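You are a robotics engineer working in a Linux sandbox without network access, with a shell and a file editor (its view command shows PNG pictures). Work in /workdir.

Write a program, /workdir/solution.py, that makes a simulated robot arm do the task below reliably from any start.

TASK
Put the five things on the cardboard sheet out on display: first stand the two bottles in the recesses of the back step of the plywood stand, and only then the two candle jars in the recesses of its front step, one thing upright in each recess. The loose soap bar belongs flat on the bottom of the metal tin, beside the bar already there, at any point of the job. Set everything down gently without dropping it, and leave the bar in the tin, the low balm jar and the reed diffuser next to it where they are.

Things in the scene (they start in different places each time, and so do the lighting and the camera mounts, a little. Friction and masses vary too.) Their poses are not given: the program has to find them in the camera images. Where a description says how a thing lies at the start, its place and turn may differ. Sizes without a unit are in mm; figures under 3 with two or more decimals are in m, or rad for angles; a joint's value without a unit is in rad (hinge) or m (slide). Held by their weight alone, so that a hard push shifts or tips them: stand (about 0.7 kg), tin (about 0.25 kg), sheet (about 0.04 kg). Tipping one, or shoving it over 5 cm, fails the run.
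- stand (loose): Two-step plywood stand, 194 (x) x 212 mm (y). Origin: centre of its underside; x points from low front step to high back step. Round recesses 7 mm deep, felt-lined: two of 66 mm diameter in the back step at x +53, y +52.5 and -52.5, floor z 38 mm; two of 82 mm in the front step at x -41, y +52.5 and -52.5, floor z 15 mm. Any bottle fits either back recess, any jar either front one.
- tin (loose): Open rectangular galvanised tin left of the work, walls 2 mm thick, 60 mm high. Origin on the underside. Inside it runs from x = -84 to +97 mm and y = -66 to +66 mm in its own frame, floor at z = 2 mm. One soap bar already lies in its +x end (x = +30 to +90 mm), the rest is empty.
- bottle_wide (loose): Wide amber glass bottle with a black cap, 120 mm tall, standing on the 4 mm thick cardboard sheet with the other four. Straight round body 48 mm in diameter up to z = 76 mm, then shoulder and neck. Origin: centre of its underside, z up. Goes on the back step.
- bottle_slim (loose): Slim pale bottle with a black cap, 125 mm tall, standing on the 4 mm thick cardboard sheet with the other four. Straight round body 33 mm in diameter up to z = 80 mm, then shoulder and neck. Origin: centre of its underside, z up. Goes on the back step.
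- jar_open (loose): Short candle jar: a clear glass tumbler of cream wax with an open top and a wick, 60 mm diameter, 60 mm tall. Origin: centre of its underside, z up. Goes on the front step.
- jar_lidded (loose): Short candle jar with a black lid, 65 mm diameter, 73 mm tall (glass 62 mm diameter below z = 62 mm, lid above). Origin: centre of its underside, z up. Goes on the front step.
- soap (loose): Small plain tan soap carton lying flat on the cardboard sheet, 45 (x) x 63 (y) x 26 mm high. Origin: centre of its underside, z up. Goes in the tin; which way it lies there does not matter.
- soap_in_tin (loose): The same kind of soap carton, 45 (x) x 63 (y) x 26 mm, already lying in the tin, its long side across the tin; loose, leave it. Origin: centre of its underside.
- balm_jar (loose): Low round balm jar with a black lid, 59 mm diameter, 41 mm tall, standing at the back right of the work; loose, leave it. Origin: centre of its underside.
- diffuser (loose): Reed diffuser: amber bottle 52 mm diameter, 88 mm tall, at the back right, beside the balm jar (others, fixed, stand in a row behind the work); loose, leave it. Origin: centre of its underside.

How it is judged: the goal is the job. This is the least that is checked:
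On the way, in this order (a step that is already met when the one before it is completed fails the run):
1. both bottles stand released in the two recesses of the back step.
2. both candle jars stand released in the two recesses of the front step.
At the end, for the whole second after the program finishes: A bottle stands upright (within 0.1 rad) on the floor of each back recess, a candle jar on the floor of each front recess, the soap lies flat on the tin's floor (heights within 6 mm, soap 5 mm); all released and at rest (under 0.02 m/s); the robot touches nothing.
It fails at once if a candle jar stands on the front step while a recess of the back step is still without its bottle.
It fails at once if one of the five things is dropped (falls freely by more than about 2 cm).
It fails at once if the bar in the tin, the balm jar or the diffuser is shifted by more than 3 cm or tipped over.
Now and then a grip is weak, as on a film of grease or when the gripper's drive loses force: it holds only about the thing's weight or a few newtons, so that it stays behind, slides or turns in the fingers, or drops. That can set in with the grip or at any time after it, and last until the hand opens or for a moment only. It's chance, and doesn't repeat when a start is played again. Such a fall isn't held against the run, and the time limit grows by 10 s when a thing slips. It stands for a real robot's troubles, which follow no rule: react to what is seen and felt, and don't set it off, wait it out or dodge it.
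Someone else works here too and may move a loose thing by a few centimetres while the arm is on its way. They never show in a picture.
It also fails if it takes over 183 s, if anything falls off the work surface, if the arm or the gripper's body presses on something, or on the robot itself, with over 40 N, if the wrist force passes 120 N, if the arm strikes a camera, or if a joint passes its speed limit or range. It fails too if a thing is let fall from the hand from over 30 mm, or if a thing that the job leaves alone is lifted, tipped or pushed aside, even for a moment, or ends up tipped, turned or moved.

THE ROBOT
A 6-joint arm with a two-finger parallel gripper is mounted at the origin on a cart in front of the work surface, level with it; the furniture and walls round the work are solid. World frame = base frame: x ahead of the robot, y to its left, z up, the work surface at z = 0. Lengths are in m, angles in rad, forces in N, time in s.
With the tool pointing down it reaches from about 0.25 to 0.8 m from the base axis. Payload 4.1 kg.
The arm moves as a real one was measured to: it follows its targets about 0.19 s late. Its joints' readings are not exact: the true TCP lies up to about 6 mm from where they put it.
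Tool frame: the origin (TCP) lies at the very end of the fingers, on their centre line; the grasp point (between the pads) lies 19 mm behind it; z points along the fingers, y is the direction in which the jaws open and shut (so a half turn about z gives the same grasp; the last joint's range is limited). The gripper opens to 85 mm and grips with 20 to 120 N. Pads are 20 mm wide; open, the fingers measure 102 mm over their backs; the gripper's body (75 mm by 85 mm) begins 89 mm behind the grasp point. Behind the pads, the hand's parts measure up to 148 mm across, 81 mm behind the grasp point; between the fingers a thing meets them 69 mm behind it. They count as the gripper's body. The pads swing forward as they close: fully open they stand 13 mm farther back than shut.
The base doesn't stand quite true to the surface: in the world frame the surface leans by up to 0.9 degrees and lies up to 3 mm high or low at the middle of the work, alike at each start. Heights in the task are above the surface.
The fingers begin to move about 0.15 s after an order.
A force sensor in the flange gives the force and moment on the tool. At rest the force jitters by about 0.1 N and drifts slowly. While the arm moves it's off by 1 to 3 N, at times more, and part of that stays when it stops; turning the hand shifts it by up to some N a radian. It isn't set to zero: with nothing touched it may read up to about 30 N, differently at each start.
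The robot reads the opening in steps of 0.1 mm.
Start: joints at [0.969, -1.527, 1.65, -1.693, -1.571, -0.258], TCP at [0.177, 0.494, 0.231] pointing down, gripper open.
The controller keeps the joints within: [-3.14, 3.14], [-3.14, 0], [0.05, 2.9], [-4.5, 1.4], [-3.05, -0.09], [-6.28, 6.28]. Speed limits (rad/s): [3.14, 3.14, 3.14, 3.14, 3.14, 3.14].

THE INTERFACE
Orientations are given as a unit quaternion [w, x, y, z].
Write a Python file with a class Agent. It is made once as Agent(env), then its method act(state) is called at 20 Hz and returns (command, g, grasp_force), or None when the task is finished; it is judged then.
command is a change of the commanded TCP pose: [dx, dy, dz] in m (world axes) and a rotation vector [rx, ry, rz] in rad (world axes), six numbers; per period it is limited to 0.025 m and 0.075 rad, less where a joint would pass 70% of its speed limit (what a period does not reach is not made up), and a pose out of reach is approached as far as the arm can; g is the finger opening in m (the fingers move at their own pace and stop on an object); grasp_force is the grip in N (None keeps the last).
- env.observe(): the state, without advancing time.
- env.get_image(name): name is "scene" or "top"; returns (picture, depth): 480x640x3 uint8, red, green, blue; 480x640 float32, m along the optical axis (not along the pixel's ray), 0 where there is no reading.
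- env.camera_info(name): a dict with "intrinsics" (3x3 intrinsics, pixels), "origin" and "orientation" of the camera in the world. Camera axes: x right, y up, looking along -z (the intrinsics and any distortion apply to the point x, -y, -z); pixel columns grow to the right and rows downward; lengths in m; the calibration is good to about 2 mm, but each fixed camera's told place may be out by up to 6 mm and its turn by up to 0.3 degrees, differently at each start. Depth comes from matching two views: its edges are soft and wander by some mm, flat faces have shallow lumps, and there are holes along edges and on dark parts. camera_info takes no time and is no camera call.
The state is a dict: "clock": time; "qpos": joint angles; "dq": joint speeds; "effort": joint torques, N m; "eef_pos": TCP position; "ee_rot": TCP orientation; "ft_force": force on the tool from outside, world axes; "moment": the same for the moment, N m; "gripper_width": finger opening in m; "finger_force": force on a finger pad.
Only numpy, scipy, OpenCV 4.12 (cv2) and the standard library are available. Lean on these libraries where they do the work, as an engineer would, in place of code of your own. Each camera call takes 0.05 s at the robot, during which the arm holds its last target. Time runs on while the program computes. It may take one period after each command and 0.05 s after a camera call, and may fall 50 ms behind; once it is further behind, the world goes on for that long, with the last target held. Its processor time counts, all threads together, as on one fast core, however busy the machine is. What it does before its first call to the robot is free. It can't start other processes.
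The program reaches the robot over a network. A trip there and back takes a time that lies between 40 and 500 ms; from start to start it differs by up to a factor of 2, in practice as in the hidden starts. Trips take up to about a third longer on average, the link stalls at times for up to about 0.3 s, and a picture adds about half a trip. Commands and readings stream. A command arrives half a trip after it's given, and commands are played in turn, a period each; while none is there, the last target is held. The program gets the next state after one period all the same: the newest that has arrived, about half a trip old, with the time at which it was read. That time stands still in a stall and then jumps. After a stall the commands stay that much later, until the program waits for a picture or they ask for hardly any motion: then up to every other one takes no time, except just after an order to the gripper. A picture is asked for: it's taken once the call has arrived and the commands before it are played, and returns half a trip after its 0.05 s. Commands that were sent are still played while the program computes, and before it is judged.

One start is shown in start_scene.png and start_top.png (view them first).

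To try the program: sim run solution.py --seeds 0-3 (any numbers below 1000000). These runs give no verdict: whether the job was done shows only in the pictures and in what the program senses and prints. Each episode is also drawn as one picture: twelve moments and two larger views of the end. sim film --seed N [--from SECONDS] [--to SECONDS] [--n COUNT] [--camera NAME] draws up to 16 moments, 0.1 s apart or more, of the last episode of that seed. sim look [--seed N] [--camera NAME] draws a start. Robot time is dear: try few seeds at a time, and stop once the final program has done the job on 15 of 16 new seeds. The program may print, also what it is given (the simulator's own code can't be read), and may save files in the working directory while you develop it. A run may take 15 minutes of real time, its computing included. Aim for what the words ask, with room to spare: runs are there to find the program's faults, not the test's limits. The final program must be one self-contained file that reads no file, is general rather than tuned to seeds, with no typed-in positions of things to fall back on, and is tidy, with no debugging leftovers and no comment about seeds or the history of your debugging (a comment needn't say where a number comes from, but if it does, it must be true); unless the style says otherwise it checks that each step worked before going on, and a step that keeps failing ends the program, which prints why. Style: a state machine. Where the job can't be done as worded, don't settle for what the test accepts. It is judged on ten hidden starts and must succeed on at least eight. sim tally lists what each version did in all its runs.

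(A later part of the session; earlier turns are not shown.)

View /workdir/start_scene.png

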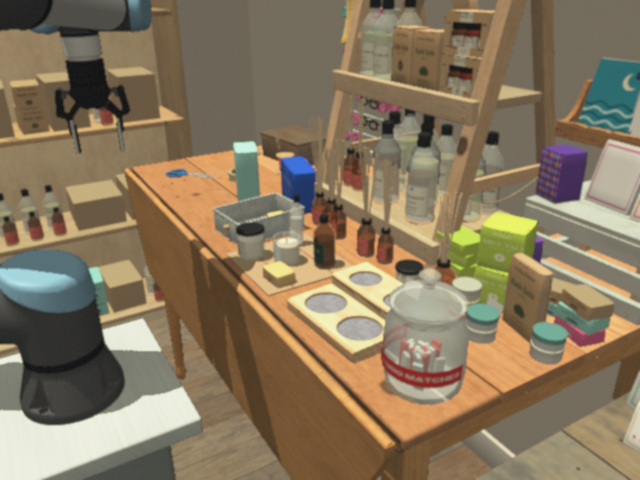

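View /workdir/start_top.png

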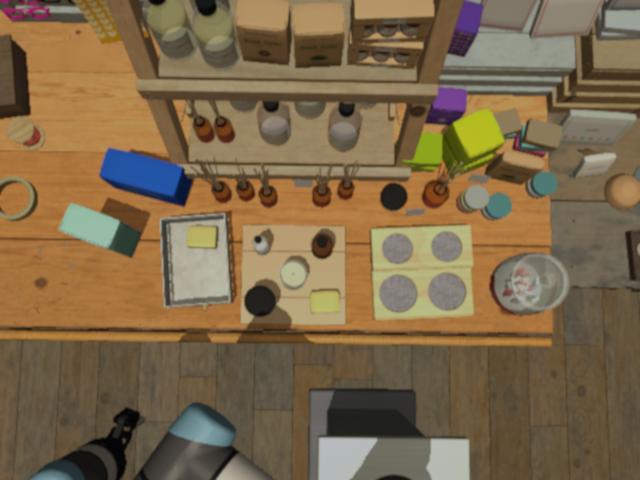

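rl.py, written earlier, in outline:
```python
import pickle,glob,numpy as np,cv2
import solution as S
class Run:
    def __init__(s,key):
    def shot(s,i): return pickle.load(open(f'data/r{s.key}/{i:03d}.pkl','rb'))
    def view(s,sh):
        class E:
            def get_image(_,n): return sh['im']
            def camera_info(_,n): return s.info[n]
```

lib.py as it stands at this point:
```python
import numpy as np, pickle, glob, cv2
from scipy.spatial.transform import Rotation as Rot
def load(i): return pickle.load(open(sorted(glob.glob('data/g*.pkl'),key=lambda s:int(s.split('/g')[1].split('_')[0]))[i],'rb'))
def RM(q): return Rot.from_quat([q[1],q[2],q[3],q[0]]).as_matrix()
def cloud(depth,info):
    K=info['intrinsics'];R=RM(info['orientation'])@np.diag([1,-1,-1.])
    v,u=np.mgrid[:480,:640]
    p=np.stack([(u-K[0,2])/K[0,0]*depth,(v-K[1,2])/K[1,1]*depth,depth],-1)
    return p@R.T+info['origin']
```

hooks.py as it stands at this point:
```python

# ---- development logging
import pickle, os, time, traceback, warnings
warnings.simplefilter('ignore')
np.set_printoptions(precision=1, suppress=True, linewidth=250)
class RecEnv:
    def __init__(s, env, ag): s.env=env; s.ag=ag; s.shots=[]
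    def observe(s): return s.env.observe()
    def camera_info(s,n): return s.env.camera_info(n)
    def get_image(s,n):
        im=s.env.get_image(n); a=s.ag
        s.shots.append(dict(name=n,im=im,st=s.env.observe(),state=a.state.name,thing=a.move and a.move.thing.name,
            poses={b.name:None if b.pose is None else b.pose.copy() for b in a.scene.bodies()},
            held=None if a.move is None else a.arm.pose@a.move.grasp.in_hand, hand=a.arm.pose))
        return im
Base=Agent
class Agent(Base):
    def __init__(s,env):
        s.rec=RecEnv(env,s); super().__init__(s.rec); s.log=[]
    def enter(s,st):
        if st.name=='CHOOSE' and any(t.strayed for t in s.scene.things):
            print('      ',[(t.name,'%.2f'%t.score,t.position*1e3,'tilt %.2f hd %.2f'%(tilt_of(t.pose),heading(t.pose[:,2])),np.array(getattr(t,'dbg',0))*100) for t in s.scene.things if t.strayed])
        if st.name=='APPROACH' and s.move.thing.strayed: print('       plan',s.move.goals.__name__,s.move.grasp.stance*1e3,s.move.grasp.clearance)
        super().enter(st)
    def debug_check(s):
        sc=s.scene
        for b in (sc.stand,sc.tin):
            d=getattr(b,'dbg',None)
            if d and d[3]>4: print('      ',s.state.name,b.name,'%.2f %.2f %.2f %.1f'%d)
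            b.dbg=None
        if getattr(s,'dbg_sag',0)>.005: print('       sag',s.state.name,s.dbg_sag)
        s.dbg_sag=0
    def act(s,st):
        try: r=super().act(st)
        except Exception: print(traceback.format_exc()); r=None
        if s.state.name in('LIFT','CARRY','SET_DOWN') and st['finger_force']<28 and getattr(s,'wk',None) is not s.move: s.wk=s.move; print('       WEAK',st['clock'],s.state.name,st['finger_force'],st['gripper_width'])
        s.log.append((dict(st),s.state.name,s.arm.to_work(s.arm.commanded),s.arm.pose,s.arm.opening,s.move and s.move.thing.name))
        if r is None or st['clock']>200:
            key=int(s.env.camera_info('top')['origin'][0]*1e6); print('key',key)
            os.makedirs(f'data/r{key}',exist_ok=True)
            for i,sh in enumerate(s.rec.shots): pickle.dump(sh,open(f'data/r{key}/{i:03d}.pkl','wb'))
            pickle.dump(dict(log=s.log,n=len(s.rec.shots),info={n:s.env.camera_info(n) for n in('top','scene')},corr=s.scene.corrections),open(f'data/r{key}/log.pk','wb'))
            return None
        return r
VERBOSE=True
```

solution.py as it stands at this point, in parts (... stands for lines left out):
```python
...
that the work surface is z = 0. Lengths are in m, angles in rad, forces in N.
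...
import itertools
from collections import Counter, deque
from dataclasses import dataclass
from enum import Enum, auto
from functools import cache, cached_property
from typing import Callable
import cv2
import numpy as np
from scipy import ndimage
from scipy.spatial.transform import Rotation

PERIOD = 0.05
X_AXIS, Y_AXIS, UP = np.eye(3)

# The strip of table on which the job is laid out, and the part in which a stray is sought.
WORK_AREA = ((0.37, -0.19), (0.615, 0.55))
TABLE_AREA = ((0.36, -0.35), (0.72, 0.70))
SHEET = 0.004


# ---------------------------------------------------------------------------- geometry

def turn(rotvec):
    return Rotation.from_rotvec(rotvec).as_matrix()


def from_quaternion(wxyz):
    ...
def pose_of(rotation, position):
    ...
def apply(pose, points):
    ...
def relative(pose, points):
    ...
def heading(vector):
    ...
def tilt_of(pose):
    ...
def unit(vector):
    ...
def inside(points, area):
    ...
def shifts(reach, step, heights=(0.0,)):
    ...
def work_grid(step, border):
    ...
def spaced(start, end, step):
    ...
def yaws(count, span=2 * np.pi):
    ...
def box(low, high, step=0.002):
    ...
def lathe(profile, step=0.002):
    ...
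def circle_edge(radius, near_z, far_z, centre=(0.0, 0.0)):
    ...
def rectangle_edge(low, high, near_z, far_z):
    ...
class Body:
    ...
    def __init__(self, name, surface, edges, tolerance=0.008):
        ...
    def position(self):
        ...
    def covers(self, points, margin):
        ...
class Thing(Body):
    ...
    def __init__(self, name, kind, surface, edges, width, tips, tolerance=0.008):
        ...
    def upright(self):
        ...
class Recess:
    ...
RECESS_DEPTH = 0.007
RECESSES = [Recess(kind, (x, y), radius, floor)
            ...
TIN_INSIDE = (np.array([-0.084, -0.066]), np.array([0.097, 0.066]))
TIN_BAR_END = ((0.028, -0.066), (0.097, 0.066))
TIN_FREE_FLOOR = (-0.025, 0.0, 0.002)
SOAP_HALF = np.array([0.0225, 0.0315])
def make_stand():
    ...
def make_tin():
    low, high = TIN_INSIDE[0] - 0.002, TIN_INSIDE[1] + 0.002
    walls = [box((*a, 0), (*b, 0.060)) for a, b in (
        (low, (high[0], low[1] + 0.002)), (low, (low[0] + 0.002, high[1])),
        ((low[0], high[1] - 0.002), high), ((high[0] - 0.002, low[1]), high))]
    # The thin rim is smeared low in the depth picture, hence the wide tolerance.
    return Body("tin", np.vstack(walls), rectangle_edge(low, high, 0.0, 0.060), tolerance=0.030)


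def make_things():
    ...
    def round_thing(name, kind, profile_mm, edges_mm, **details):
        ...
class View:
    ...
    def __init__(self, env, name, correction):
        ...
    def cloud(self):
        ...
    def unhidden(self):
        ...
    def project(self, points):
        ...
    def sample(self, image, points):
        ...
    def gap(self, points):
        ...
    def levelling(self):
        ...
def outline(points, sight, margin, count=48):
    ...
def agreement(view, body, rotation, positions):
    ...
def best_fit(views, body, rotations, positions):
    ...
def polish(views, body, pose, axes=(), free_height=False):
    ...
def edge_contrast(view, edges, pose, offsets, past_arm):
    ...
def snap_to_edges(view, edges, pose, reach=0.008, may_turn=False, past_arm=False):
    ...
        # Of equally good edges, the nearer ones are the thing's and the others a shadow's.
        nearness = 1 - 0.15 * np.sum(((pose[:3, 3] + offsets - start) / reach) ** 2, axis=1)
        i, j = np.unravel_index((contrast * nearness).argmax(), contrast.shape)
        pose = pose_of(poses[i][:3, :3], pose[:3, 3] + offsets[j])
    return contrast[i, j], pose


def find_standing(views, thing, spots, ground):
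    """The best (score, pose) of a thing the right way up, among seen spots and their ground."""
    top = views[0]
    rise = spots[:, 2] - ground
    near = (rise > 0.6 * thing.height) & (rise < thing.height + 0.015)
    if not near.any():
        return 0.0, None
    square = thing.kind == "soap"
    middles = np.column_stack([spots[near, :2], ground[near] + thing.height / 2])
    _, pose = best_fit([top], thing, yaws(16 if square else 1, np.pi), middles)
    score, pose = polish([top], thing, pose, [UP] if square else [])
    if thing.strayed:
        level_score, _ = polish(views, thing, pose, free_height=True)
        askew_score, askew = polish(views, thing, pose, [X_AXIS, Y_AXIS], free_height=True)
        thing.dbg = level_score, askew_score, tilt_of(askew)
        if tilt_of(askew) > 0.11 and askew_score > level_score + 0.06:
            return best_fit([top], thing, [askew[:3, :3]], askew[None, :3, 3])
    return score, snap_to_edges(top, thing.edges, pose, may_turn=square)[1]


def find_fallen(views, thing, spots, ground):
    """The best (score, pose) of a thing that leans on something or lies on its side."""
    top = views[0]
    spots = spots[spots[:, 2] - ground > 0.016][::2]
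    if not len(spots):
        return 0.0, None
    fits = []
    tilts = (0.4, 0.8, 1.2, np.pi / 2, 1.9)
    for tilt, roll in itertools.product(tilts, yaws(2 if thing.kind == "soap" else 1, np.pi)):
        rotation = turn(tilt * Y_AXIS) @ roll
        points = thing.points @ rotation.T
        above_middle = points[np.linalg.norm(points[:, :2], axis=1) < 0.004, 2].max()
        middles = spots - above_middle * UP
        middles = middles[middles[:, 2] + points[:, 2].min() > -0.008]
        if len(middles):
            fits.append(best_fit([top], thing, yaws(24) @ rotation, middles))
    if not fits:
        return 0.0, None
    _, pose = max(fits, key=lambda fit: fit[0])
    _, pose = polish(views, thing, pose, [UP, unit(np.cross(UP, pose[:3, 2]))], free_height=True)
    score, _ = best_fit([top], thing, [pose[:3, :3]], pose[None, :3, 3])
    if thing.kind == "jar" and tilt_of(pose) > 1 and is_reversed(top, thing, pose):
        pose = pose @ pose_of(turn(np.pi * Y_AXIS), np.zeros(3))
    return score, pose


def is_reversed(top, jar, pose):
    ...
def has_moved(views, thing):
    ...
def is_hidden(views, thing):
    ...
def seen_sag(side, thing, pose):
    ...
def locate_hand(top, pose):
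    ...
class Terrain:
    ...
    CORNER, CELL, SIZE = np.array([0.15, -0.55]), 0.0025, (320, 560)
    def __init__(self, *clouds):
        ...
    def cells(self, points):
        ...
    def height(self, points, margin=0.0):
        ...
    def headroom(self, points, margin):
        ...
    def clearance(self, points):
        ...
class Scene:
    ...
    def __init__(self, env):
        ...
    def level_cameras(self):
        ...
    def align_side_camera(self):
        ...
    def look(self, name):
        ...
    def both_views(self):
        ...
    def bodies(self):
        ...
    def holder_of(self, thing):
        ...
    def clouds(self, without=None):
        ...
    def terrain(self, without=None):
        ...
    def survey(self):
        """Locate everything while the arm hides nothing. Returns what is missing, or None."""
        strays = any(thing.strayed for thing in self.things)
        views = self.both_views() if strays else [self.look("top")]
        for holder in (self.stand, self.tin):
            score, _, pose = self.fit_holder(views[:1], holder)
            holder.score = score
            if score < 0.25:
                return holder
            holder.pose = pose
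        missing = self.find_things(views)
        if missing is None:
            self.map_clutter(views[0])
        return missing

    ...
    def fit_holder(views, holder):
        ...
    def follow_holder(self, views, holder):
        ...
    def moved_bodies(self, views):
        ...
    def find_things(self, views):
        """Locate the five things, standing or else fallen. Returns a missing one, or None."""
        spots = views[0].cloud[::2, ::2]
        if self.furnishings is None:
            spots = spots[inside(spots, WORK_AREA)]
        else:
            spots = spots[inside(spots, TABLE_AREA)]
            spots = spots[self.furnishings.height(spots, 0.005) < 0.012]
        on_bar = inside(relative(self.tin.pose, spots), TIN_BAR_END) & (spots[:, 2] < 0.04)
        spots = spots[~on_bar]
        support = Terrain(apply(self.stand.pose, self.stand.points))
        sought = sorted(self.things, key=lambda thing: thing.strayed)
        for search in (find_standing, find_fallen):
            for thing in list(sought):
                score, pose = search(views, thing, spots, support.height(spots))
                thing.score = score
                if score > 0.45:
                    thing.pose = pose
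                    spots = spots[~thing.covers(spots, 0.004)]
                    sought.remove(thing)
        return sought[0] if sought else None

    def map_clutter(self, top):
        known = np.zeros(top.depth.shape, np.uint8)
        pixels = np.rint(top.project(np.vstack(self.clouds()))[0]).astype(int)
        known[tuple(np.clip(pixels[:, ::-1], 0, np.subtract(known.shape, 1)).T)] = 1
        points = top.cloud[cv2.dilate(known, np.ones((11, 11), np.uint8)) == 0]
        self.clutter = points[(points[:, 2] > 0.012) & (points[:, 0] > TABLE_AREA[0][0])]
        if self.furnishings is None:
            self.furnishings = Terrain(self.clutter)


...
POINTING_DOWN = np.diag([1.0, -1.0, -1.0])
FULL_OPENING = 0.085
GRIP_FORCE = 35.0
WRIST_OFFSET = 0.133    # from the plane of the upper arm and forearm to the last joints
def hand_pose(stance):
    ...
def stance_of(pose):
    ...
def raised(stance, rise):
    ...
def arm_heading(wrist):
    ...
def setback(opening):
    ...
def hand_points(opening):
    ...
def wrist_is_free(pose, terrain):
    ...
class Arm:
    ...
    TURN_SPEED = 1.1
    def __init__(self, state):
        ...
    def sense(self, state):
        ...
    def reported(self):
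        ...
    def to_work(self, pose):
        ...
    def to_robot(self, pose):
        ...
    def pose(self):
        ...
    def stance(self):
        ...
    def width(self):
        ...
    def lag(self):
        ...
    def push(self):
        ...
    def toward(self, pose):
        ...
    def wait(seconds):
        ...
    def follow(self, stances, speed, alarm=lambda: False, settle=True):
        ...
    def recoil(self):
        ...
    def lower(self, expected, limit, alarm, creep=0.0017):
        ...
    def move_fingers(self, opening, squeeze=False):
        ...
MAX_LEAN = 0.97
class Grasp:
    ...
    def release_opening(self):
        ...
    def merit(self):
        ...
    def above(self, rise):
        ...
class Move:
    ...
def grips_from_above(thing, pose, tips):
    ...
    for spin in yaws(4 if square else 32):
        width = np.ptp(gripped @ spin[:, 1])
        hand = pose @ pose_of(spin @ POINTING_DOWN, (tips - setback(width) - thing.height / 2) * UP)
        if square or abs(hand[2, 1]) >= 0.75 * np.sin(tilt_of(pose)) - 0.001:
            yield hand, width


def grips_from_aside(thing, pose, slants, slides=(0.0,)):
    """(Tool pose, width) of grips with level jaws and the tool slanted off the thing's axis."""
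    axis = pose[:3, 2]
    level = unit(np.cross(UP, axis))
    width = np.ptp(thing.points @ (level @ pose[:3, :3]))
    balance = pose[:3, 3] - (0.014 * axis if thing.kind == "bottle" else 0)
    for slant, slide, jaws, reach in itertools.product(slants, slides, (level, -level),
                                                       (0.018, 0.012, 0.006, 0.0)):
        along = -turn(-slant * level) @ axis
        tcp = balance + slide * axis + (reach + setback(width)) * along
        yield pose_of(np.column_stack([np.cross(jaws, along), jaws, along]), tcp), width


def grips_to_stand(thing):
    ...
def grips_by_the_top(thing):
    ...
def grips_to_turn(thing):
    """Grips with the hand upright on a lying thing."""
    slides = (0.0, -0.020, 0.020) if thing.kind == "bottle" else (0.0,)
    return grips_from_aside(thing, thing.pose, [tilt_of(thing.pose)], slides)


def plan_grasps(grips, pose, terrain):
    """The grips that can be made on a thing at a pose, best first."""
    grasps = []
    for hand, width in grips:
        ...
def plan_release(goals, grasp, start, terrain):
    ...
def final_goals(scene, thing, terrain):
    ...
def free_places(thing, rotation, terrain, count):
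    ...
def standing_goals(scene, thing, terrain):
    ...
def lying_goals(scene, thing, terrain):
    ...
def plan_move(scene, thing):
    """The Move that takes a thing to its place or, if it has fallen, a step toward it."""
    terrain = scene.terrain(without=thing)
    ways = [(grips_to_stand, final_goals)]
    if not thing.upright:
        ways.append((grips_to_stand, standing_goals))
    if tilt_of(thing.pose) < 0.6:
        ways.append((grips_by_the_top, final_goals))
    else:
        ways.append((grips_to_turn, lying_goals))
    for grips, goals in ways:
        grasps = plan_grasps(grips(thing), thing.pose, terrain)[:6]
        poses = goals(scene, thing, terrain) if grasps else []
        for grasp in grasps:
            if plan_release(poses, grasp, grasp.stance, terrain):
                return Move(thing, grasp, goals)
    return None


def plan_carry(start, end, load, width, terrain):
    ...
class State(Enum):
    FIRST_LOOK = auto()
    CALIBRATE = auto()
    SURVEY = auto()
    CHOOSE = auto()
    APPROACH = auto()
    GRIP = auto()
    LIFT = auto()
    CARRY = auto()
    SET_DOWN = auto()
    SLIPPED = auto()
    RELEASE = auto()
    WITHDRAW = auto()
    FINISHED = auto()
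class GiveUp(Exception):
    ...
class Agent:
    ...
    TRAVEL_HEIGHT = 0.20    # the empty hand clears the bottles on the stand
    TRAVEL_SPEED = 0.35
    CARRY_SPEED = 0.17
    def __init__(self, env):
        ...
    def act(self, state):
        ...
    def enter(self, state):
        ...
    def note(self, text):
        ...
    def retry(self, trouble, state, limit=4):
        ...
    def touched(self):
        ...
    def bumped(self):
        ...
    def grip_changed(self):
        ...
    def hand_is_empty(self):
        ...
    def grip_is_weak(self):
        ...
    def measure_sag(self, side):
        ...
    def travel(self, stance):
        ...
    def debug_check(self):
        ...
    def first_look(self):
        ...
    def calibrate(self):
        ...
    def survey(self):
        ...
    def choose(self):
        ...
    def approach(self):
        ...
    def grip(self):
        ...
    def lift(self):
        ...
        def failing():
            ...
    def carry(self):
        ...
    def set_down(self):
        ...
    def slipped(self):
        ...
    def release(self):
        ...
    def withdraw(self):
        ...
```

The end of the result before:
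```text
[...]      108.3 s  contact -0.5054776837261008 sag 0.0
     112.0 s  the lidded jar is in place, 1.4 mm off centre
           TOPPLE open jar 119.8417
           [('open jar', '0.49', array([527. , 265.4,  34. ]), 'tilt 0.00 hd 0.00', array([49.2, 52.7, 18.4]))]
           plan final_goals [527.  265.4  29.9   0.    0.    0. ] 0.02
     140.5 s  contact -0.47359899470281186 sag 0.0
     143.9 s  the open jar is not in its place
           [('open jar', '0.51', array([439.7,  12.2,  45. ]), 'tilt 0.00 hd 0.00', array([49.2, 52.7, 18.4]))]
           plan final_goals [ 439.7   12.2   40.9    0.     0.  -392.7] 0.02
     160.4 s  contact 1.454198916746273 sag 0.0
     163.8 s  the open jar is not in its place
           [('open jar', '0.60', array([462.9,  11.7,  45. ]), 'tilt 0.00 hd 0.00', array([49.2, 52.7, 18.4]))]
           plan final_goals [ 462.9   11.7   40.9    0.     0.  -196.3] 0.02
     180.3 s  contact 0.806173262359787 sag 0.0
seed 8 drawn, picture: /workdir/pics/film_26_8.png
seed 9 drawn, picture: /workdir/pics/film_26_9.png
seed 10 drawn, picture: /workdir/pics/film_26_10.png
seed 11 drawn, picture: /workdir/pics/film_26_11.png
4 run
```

```bash
cd /workdir; ls -t data | head -5; python3 - <<'E'
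from rl import *
r=Run(380045);ims=[]
for i in (2,r.n-2):
    sh=r.shot(i);v=r.view(sh);print(sh['name'],sh['state'])
    t=S.make_tin();print(S.Scene.fit_holder([v],t))
    z=cv2.applyColorMap((np.clip((np.nan_to_num(v.cloud[...,2],nan=-1)+.01)/.1,0,1)*255).astype(np.uint8),cv2.COLORMAP_TURBO)
    ims.append(cv2.resize(np.hstack([sh['im'][0][170:350,90:400,::-1],z[170:350,90:400]]),None,fx=3,fy=3,interpolation=0))
r=Run(364987);ims.append(cv2.resize(np.hstack([r.shot(i)['im'][0][170:350,200:510,::-1] for i in(r.n-2,r.n-1)]),None,fx=3,fy=3))
cv2.imwrite('a.png',np.vstack(ims))
E
```

View /workdir/a.png

```text
r364987
r380045
r375192
r367406
r391897
top FIRST_LOOK
(np.float64(0.21436598297483256), np.float32(0.46899647), array([[ 1. ,  0. ,  0. ,  0.5],
       [-0. ,  1. ,  0. ,  0.3],
       [ 0. ,  0. ,  1. ,  0. ],
       [ 0. ,  0. ,  0. ,  1. ]]))
top SURVEY
(np.float64(0.31240751513093235), np.float32(0.7034328), array([[ 1. ,  0. ,  0. ,  0.5],
       [-0. ,  1. ,  0. ,  0.4],
       [ 0. ,  0. ,  1. ,  0. ],
       [ 0. ,  0. ,  0. ,  1. ]]))
```

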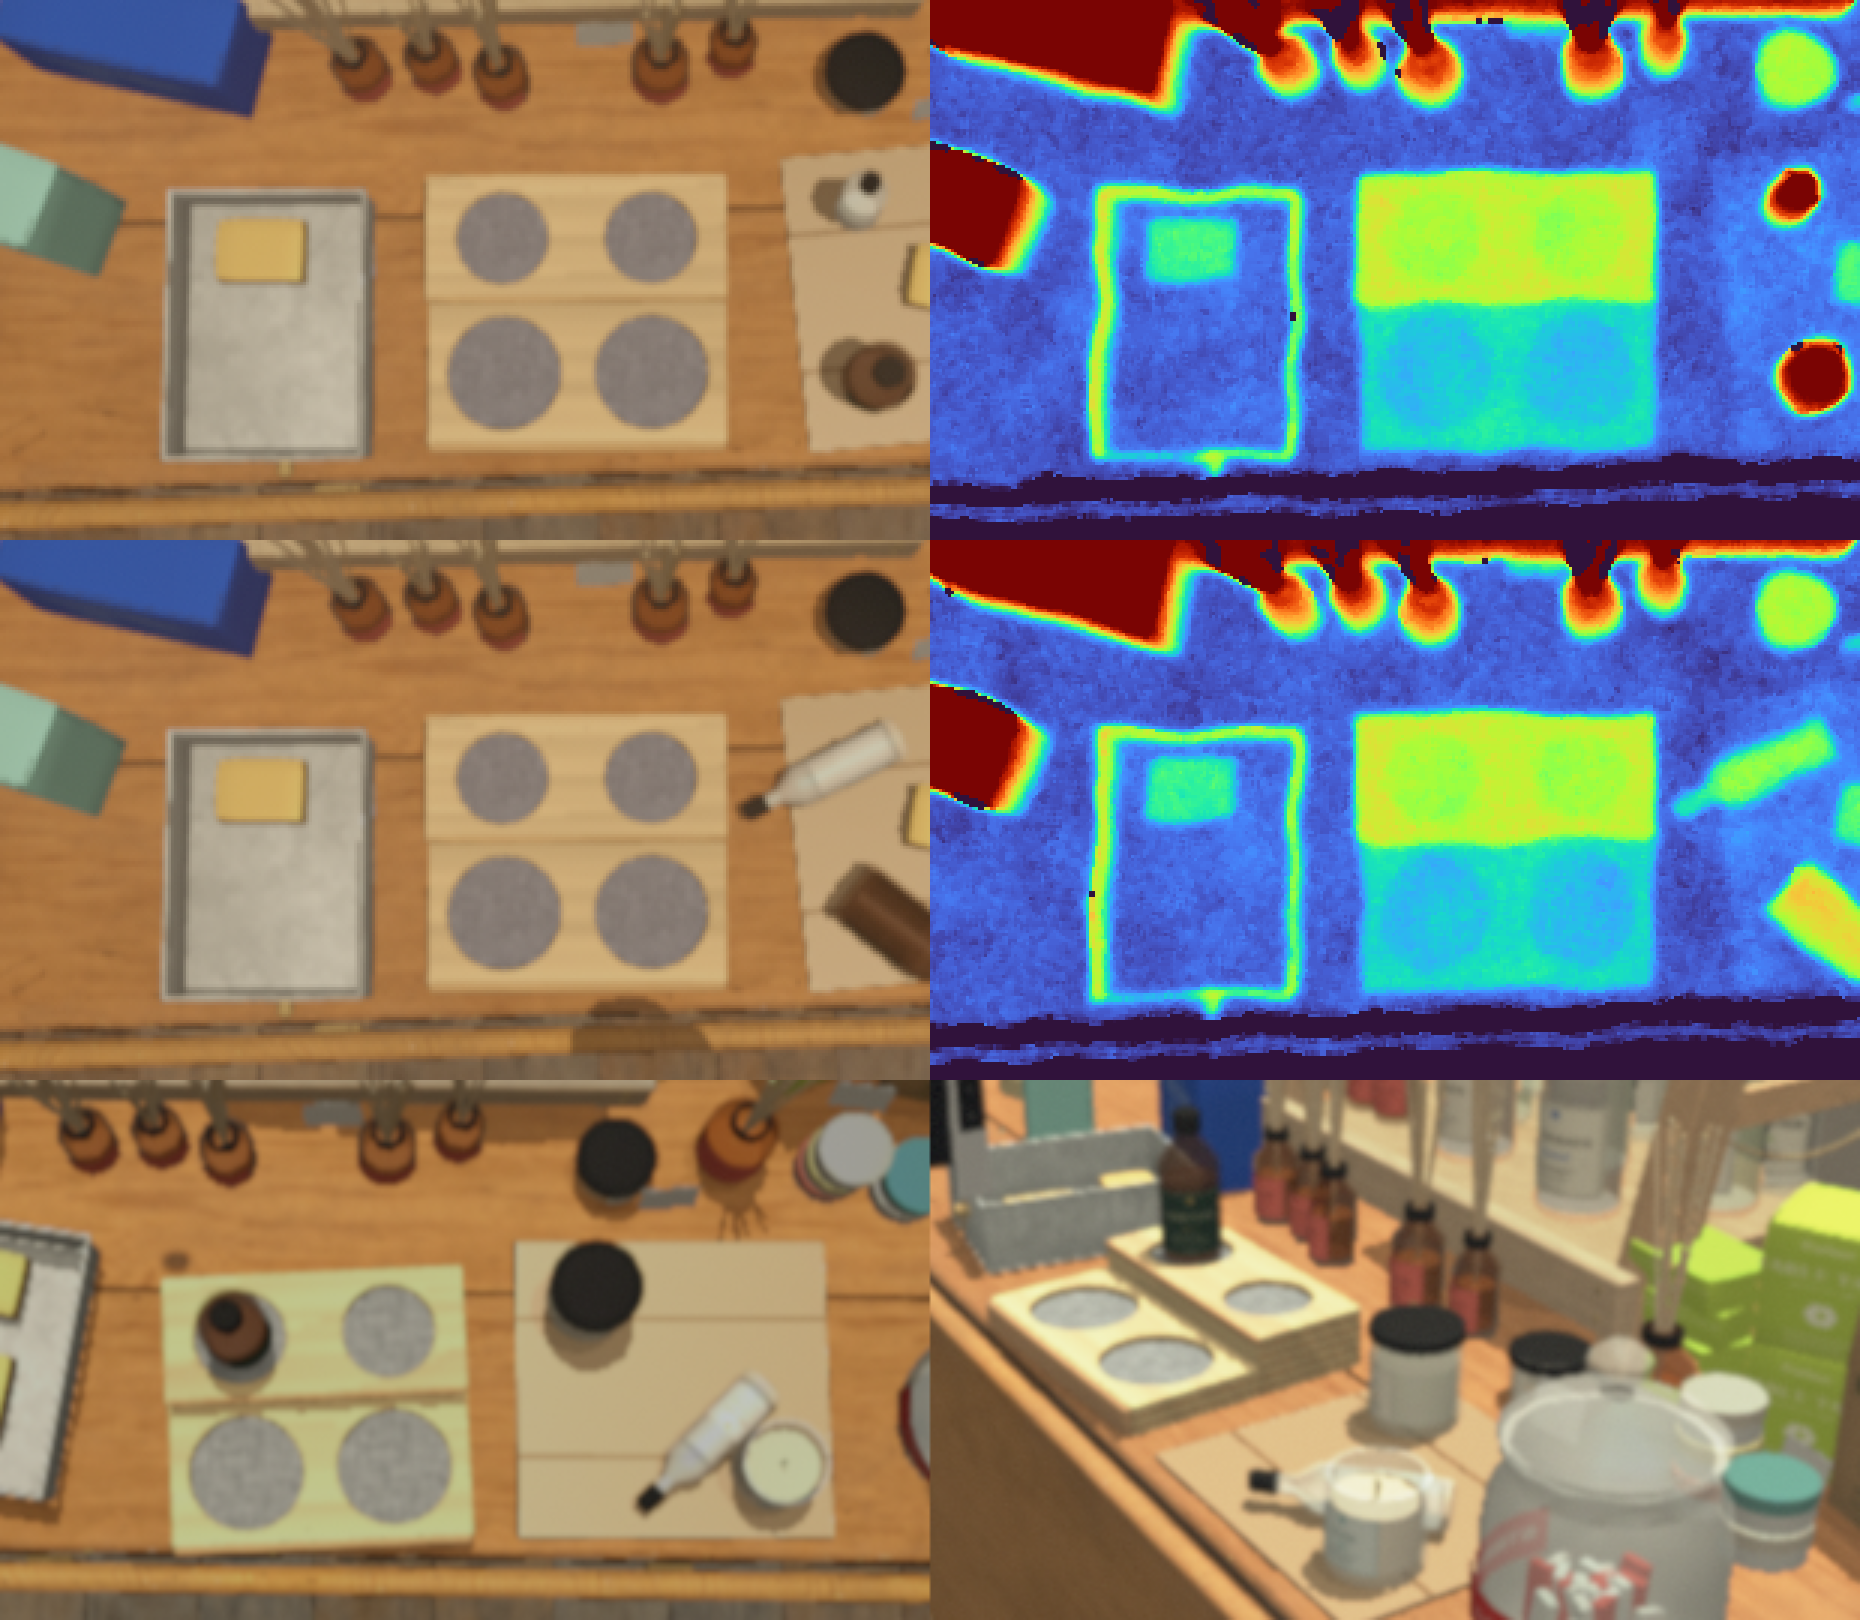

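```bash
cd /workdir; python3 - <<'E'
s=open('solution.py').read()
def rep(a,b,n=1):
    global s
    assert s.count(a)==n,(a,s.count(a))
    s=s.replace(a,b)
rep('''    walls = [box((*a, 0), (*b, 0.060)) for a, b in (
        (low, (high[0], low[1] + 0.002)), (low, (low[0] + 0.002, high[1])),
        ((low[0], high[1] - 0.002), high), ((high[0] - 0.002, low[1]), high))]
    # The thin rim is smeared low in the depth picture, hence the wide tolerance.
    return Body("tin", np.vstack(walls), rectangle_edge(low, high, 0.0, 0.060), tolerance=0.030)
''','''    walls = np.vstack([box((*a, 0), (*b, 0.060)) for a, b in (
        (low, (high[0], low[1] + 0.002)), (low, (low[0] + 0.002, high[1])),
        ((low[0], high[1] - 0.002), high), ((high[0] - 0.002, low[1]), high))])
    walls[walls[:, 5] > 0, 2] = 0.036     # seen from above, the thin rim is smeared this low
    floor = box((*low + 0.02, 0), (TIN_BAR_END[0][0] - 0.01, high[1] - 0.02, 0.002), 0.004)
    return Body("tin", np.vstack([walls, floor[floor[:, 5] > 0]]),
                rectangle_edge(low, high, 0.0, 0.060), tolerance=0.016)
''')
rep('''def find_standing(views, thing, spots, ground):
    """The best (score, pose) of a thing the right way up, among seen spots and their ground."""
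    top = views[0]
''','''def find_standing(views, thing, spots, support):
    """The best (score, pose) of a thing the right way up, among spots seen from the top."""
    top = views[0]
    ground = support.height(spots)
''')
rep("def find_fallen(views, thing, spots, ground):","def find_fallen(views, thing, spots, support):")
rep("spots = spots[spots[:, 2] - ground > 0.016][::2]","spots = spots[spots[:, 2] - support.height(spots, 0.0075) > 0.014][::2]")
rep("spots = spots[self.furnishings.height(spots, 0.005) < 0.012]","spots = spots[self.furnishings.height(spots, 0.020) < 0.012]")
a=s.index("        support = Terrain(apply(self.stand.pose, self.stand.points))");b=s.index("    def map_clutter")
s=s[:a]+'''        support = Terrain(*(apply(body.pose, body.points) for body in (self.stand, self.tin)))
        for thing in sorted(self.things, key=lambda thing: thing.strayed):
            score, pose = find_standing(views, thing, spots, support)
            thing.dbg2 = score, 0
            if thing.strayed and score < 0.85 or score < FOUND:
                fallen_score, fallen = find_fallen(views, thing, spots, support)
                thing.dbg2 = score, fallen_score
                if fallen_score > score + 0.05 and tilt_of(fallen) > 0.3:
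                    score, pose = fallen_score, fallen
            thing.score = score
            if score < FOUND:
                return thing
            thing.pose = pose
            spots = spots[~thing.covers(spots, 0.006)]
        return None

'''+s[b:]
rep("SHEET = 0.004\n","SHEET = 0.004\nFOUND = 0.42    # the least agreement with the depth picture at which a body counts as found\n")
rep("            if score < 0.25:\n                return holder","            if score < 0.8 * FOUND:\n                return holder")
rep('''    width = np.ptp(thing.points @ (level @ pose[:3, :3]))
    balance = pose[:3, 3] - (0.014 * axis if thing.kind == "bottle" else 0)
    for slant, slide, jaws, reach in itertools.product(slants, slides, (level, -level),
                                                       (0.018, 0.012, 0.006, 0.0)):
        along = -turn(-slant * level) @ axis
        tcp = balance + slide * axis + (reach + setback(width)) * along
        yield pose_of(np.column_stack([np.cross(jaws, along), jaws, along]), tcp), width
''','''    for place, slant in itertools.product(places, slants):
        gripped = thing.points[abs(thing.points[:, 2] - place) < 0.011]
        width = np.ptp(gripped @ (level @ pose[:3, :3]))
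        along = -turn(-slant * level) @ axis
        for jaws, reach in itertools.product((level, -level), (0.018, 0.012, 0.006, 0.0)):
            tcp = pose[:3, 3] + place * axis + (reach + setback(width)) * along
            yield pose_of(np.column_stack([np.cross(jaws, along), jaws, along]), tcp), width
''')
rep('''def grips_from_aside(thing, pose, slants, slides=(0.0,)):
    """(Tool pose, width) of grips with level jaws and the tool slanted off the thing's axis."""
''','''def grips_from_aside(thing, pose, slants, places=None):
    """(Tool pose, width) of grips with level jaws and the tool slanted off the thing's axis.

    The places are heights along the axis from the middle; by default, where it balances.
    """
    places = places or [-0.014 if thing.kind == "bottle" else 0.0]
''')
rep('''    """Grips with the hand upright on a lying thing."""
    slides = (0.0, -0.020, 0.020) if thing.kind == "bottle" else (0.0,)
    return grips_from_aside(thing, thing.pose, [tilt_of(thing.pose)], slides)
''','''    """Grips with the hand upright on a lying thing."""
    places = [-0.014, -0.040, 0.005] if thing.kind == "bottle" else None
    return grips_from_aside(thing, thing.pose, [tilt_of(thing.pose)], places)


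def grips_by_the_cap(bottle):
    """Grips with the hand upright on the cap of a lying bottle that is hemmed in."""
    return grips_from_aside(bottle, bottle.pose, [tilt_of(bottle.pose)], [bottle.height / 2 - 0.009])
''')
rep('''        ways.append((grips_to_turn, lying_goals))
''','''        ways.append((grips_to_turn, lying_goals))
        if thing.kind == "bottle":
            ways.append((grips_by_the_cap, lying_goals))
''')
open('solution.py','w').write(s)
s=open('hooks.py').read()
rep("st['clock']>200","st['clock']>181")
rep("np.array(getattr(t,'dbg',0))*100)","np.array(t.dbg2)*100)")
rep("        if st.name=='APPROACH' and","        if st.name=='CALIBRATE': print('      ',[(b.name[:5],round(float(b.score),2)) for b in s.scene.bodies()])\n        if st.name=='APPROACH' and")
open('hooks.py','w').write(s)
E
cat > t4.py <<'E'
from rl import *
import lib,warnings,sys,time,os
warnings.simplefilter('ignore')
for k in [d[1:] for d in sorted(os.listdir('data')) if d[0]=='r']:
    r=Run(k);o=[]
    for i in range(r.n):
        sh=r.shot(i)
        if sh['name']=='top' and sh['state'] in('FIRST_LOOK','SURVEY'):
            v=r.view(sh);t=S.make_tin();a=S.Scene.fit_holder([v],t);t=S.make_stand();b=S.Scene.fit_holder([v],t);o.append([a[0]*100,b[0]*100,*a[2][:2,3]*1e3,*b[2][:2,3]*1e3])
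    o=np.array(o);print(k,len(o),o.min(0),np.ptp(o,axis=0))
r=Run(364987);sc=S.Scene(None);vs=[r.view(r.shot(i)) for i in(r.n-2,r.n-1)];v0=r.view(r.shot(2))
sc.look=lambda n:v0;sc.survey();sc.look=lambda n:vs[n=='scene'];sc.things[1].strayed=True
t=time.time();print(sc.survey(),time.time()-t,sc.things[1].dbg2);m=S.plan_move(sc,sc.things[1]);print(time.time()-t,m and (m.goals,m.grasp))
E
python3 t4.py
```

```text
364987 10 [ 80.8  79.1 510.6 454.6 481.1 209.9] [15.  13.9  2.3  0.9 19.4 11.2]
367406 11 [ 84.4  47.2 512.1 434.5 499.8 -48.6] [10.5 29.6  0.8  1.7  0.5  0.8]
375192 11 [ 83.3  47.7 500.3 425.8 493.  -77.8] [12.1 29.8  1.7  1.1  0.5  9. ]
377085 7 [ 82.5  52.5 516.5 446.8 496.5 -14.2] [12.8 31.   0.4  0.2 16.8  9.1]
380045 9 [ 87.9  93.1 477.4 443.8 487.1 227.1] [3.5 4.1 0.6 0.6 0.5 0. ]
390858 7 [ 80.7  64.4 495.1 441.9 493.1 209.7] [14.  32.3  0.5  0.6  0.8  0.1]
391897 10 [ 84.4  84.8 474.6 433.6 507.7 224.7] [12.6 12.9  0.5  1.   0.2  0.2]
392298 7 [ 85.4  58.5 505.2 443.3 471.1 211.4] [11.8 35.1  0.8  0.7 13.1 21.6]
392765 7 [ 83.4  54.2 492.7 458.2 486.4 -17.6] [13.8 29.5  0.2  1.4  0.7  0.2]
None 0.5013701915740967 (np.float64(-0.0072190860309563655), np.float64(0.7644949628372442))
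0.7560341358184814 (<function lying_goals at 0x7f400f738900>, Grasp(stance=array([ 0.4, -0. ,  0. , -0. , -0. , -0.8]), in_hand=array([[ 0. ,  0. , -1. ,  0.1],
       [ 0. ,  1. , -0. ,  0. ],
       [ 1. ,  0. ,  0. , -0. ],
       [ 0. ,  0. ,  0. ,  1. ]]), width=np.float64(0.014), opening=np.float64(0.044), clearance=0.02))
```

```bash
cd /workdir; sed -i 's/if score < 0.8 \* FOUND:/if score < 0.25:    # low, because what stands on the stand hides much of it/' solution.py; (cat solution.py hooks.py topple.py; echo "TOPPLE={'slim bottle':0,'open jar':4}") > dev.py; sim run dev.py --seeds 9,10,11; (cat solution.py hooks.py topple.py; echo "TOPPLE={'soap':0,'lidded jar':1}") > dev2.py; sim run dev2.py --seeds 12,13
```

```text
seed 9: ran (156.62 s, 7.13 s of it while the program computed)
  peaks (forces smoothed over 0.04 s; joint_speed as a share of its limit): {'wrist_N': 22.39, 'joint_speed': 0.56}; upsets: ['stand was moved 22 mm at 4.7 s']
  printed:
           [('stand', 0.92), ('tin', 0.94), ('wide ', 0.99), ('slim ', 0.82), ('lidde', 0.87), ('open ', 0.9), ('soap', 0.7)]
           CARRY tin 0.23 0.33 0.27 4.6
      33.8 s  contact -1.0047111211953526 sag 0.0
      37.8 s  the soap is in place, 3.3 mm off centre
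      53.5 s  contact -0.1624441134133875 sag 0.0
      57.0 s  the wide bottle is in place, 1.2 mm off centre
           TOPPLE slim bottle 65.7333
           [('slim bottle', '0.97', array([481.4, -37.8,  20.7]), 'tilt 1.60 hd 2.33', array([-1.5, 97.4]))]
           plan final_goals [ 491.5  -48.5   20.5 -591.5 -555.9 -816.4] 0.0075
      91.8 s  contact 3.5798252277289415 sag 0.0
      95.9 s  the slim bottle is in place, 3.1 mm off centre
     112.5 s  contact 0.04825646253308474 sag 0.0
     116.0 s  the lidded jar is in place, 0.8 mm off centre
           TOPPLE open jar 126.925
           [('open jar', '0.79', array([482.3, -90.7,  33.9]), 'tilt 1.53 hd 0.52', array([51.4, 78.7]))]
           plan final_goals [ 475.9  -94.4   25.8 -370.   640.8  523.6] 0.02
     150.2 s  contact 1.8981574740382436 sag 0.0
     154.4 s  the open jar is in place, 1.9 mm off centre
     155.1 s  all five things are in place
    key 364987
seed 10: ran (182.56 s, 9.61 s of it while the program computed)
  peaks (forces smoothed over 0.04 s; joint_speed as a share of its limit): {'wrist_N': 17.08, 'joint_speed': 0.46}
  printed:
           [('stand', 0.96), ('tin', 0.91), ('wide ', 0.95), ('slim ', 0.83), ('lidde', 0.86), ('open ', 0.87), ('soap', 0.83)]
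      30.4 s  contact 1.8373301716578718 sag 0.0
      34.0 s  the soap is in place, 1.2 mm off centre
           TOPPLE slim bottle 42.0083
           [('slim bottle', '0.92', array([551.5,  51.5,  18.8]), 'tilt 1.63 hd 1.49', array([ 0. , 91.8]))]
           plan final_goals [ 550.1   33.2   14.2 -680.5   52.8 1493.3] 0.02
      67.4 s  contact 4.4887155010809865 sag 0.0
      72.4 s  the slim bottle is not in its place
           [('slim bottle', '0.90', array([538.2, 286.3, 100.5]), 'tilt 0.00 hd 0.00', array([89.6,  0. ]))]
           plan final_goals [538.2 286.3  93.    0.    0.    0. ] 0.02
           APPROACH stand 0.26 0.08 0.07 5.4
           CARRY stand 0.27 0.11 0.10 4.7
      85.0 s  contact 0.2249159044741822 sag 0.0
      88.4 s  the slim bottle is in place, 1.3 mm off centre
     101.7 s  contact 1.613103549782141 sag 0.0
     105.1 s  the wide bottle is in place, 1.1 mm off centre
           WEAK 115.9167 LIFT 24.2243486046209 0.061902000000000006
     117.3 s  the grip on the lidded jar did not hold
           [('lidded jar', '0.92', array([560.7, -97. ,  40.5]), 'tilt 0.00 hd 0.00', array([92.4,  0. ]))]
           plan final_goals [560.7 -97.   40.7   0.    0.    0. ] 0.02
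           WEAK 132.1333 LIFT 12.922696387049655 0.06247200000000001
     133.2 s  the grip on the lidded jar did not hold
           [('lidded jar', '0.92', array([560.8, -95.6,  40.5]), 'tilt 0.00 hd 0.00', array([92.2,  0. ]))]
           plan final_goals [560.8 -95.6  40.7   0.    0.    0. ] 0.02
     156.7 s  contact 0.7847595343958778 sag 0.0
     159.9 s  the lidded jar is in place, 0.5 mm off centre
           TOPPLE open jar 168.6667
           [('open jar', '0.88', array([489.5, -81.5,  34.9]), 'tilt 1.36 hd 2.40', array([58.8, 88. ]))]
           plan final_goals [ 496.3  -87.6   13.7 -274.9 -302.8 -737.1] 0.02
    key 380045
seed 11: ran (143.69 s, 7.48 s of it while the program computed)
  peaks (forces smoothed over 0.04 s; joint_speed as a share of its limit): {'wrist_N': 13.05, 'joint_speed': 0.62}
  printed:
           [('stand', 0.81), ('tin', 0.96), ('wide ', 0.94), ('slim ', 0.8), ('lidde', 0.74), ('open ', 0.81), ('soap', 0.77)]
      21.2 s  contact 1.1130535946996534 sag 0.0
      24.9 s  the wide bottle is in place, 1.5 mm off centre
      41.7 s  contact 1.5844109561132838 sag 0.0
      45.3 s  the soap is in place, 2.5 mm off centre
           WEAK 51.2333 LIFT 20.916875160139625 0.031236000000000003
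      52.8 s  the grip on the slim bottle did not hold
           [('slim bottle', '0.82', array([431.8, 277.5,  66.5]), 'tilt 0.00 hd 0.00', array([82.4, 93.7]))]
           plan final_goals [431.8 277.5  59.    0.    0.    0. ] 0.02
           TOPPLE slim bottle 63.6
           [('slim bottle', '0.99', array([439.4, 258.4,  19.2]), 'tilt 1.59 hd -0.91', array([-2.2, 98.5]))]
           plan final_goals [ 428.3  272.7   13.8  501.9  390.8 -909.2] 0.02
           WEAK 80.1667 CARRY 10.669442949292716 0.031578
           sag CARRY 0.005000000000000001
      85.7 s  contact 3.6226537526331954 sag 0.0
      89.6 s  the slim bottle is in place, 4.8 mm off centre
     103.5 s  contact -0.39047767596328553 sag 0.0
     107.0 s  the lidded jar is in place, 1.2 mm off centre
           TOPPLE open jar 114.7083
           [('open jar', '0.84', array([518.8, 265.3,  33.6]), 'tilt 1.52 hd 3.14', array([52.6, 83.9]))]
           plan final_goals [ 528.1  265.3   19.2   -0.  -573.7   -0. ] 0.02
           sag CARRY 0.005000000000000001
     136.6 s  contact 3.3858983423224602 sag 0.0
     141.6 s  the open jar is in place, 3.9 mm off centre
     142.2 s  all five things are in place
    key 368113
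seed 9 drawn, picture: /workdir/pics/film_29_9.png
seed 10 drawn, picture: /workdir/pics/film_29_10.png
seed 11 drawn, picture: /workdir/pics/film_29_11.png
3 run
seed 12: ran (162.72 s, 7.83 s of it while the program computed)
  peaks (forces smoothed over 0.04 s; joint_speed as a share of its limit): {'wrist_N': 15.11, 'joint_speed': 0.48}
  printed:
           [('stand', 0.77), ('tin', 0.97), ('wide ', 0.96), ('slim ', 0.89), ('lidde', 0.79), ('open ', 0.79), ('soap', 0.75)]
           TOPPLE soap 17.4833
           [('soap', '0.81', array([445.5, 101.7,  17. ]), 'tilt 0.00 hd 0.00', array([81.4, 76.6]))]
           plan final_goals [445.5 101.7   8.7   0.    0.  814.7] 0.01
           CARRY tin 0.21 0.38 0.37 4.0
      42.2 s  contact 0.6500082397527451 sag 0.0
      45.9 s  the soap is in place, 1.8 mm off centre
      60.7 s  contact 1.4315794194117992 sag 0.0
      64.5 s  the wide bottle is in place, 0.4 mm off centre
           WEAK 71.4583 LIFT 8.406227550585754 0.032034
      71.9 s  the grip on the slim bottle did not hold
           [('slim bottle', '0.87', array([438.1, 275.1,  66.5]), 'tilt 0.00 hd 0.00', array([87.2,  0. ]))]
           plan final_goals [438.1 275.1  59.    0.    0.    0. ] 0.02
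           WEAK 81.8167 LIFT 6.55989900988061 0.032148
      82.7 s  the grip on the slim bottle did not hold
           [('slim bottle', '0.86', array([437.8, 279. ,  66.5]), 'tilt 0.00 hd 0.00', array([86.,  0.]))]
           plan final_goals [437.8 279.   59.    0.    0.    0. ] 0.02
           sag CARRY 0.005000000000000001
     100.6 s  contact 0.9265965440394958 sag 0.0
     104.1 s  the slim bottle is in place, 0.9 mm off centre
     119.2 s  contact 0.904159076340838 sag 0.0
     122.9 s  the open jar is in place, 2.0 mm off centre
           TOPPLE lidded jar 131.0
           [('lidded jar', '0.93', array([568.1, 338.3,  33.2]), 'tilt 1.55 hd 1.97', array([-60.5,  92.6]))]
           plan final_goals [  573.3   326.1    13.8  -552.9  -234.3 -1170. ] 0.005
           APPROACH tin 0.20 0.12 0.12 6.2
     155.5 s  contact 2.782207568395291 sag 0.0
     160.7 s  the lidded jar is in place, 3.8 mm off centre
     161.2 s  all five things are in place
    key 372017
seed 13: ran (164.35 s, 8.55 s of it while the program computed)
  peaks (forces smoothed over 0.04 s; joint_speed as a share of its limit): {'wrist_N': 22.83, 'joint_speed': 0.64}; upsets: ['stand was moved 32 mm at 3.1 s']
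  printed:
           [('stand', 0.95), ('tin', 0.94), ('wide ', 0.97), ('slim ', 0.86), ('lidde', 0.79), ('open ', 0.9), ('soap', 0.83)]
           TOPPLE soap 24.6167
           [('soap', '0.70', array([502.9, 428.7,  17. ]), 'tilt 0.00 hd 0.00', array([69.6, 75.4]))]
      49.9 s  contact 0.15236630511659965 sag 0.0
      53.5 s  the wide bottle is in place, 1.0 mm off centre
           [('soap', '0.66', array([501. , 429.1,  17. ]), 'tilt 0.00 hd 0.00', array([66.2, 75.1]))]
      68.6 s  contact 0.12921067108277728 sag 0.0
      72.2 s  the slim bottle is in place, 0.7 mm off centre
           [('soap', '0.66', array([503. , 428.7,  17. ]), 'tilt 0.00 hd 0.00', array([66.1, 72.1]))]
      93.7 s  contact 4.384046196355282 sag 0.0
      98.2 s  the open jar is in place, 2.0 mm off centre
           [('soap', '0.72', array([502.9, 428.7,  17. ]), 'tilt 0.00 hd 0.00', array([71.5, 75.8]))]
           TOPPLE lidded jar 107.775
           [('lidded jar', '0.92', array([399.9, -95.7,  34. ]), 'tilt 1.57 hd -2.34', array([-4.1, 91.6])), ('soap', '0.68', array([502.9, 428.5,  17. ]), 'tilt 0.00 hd 0.00', array([68.2, 75.1]))]
           plan final_goals [ 411.3  -83.7   17.3  563.4 -540.7  805.9] 0.02
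     133.5 s  contact -4.0502717342920205 sag 0.0
     139.0 s  the lidded jar is in place, 2.2 mm off centre
           [('soap', '0.64', array([501.4, 429.1,  17. ]), 'tilt 0.00 hd 0.00', array([64.2, 74.8]))]
           plan final_goals [ 501.4  429.1    8.7    0.     0.  -267.3] 0.0025
     158.4 s  contact 2.56615061094243 sag 0.0
     162.2 s  the soap is in place, 2.4 mm off centre
     162.9 s  all five things are in place
    key 391016
seed 12 drawn, picture: /workdir/pics/film_31_12.png
seed 13 drawn, picture: /workdir/pics/film_31_13.png
2 run
```

```bash
cd /workdir; python3 - <<'E'
from rl import *
P=[Run(380045).plot(114,120,600),Run(380045).plot(130.5,136.5,600),Run(368113).plot(49.5,55.5,600),Run(368113).plot(73,88,600),Run(372017).plot(69.5,75.5,600),Run(372017).plot(80,86,600)]
cv2.imwrite('a.png',np.vstack([np.hstack(P[:3]),np.hstack(P[3:]),Run(380045).plot(50,75)]))
E
sim film --seed 10 --from 66 --to 70 --n 8
```

View /workdir/a.png

```text
picture: /workdir/pics/part_2_10.png
```

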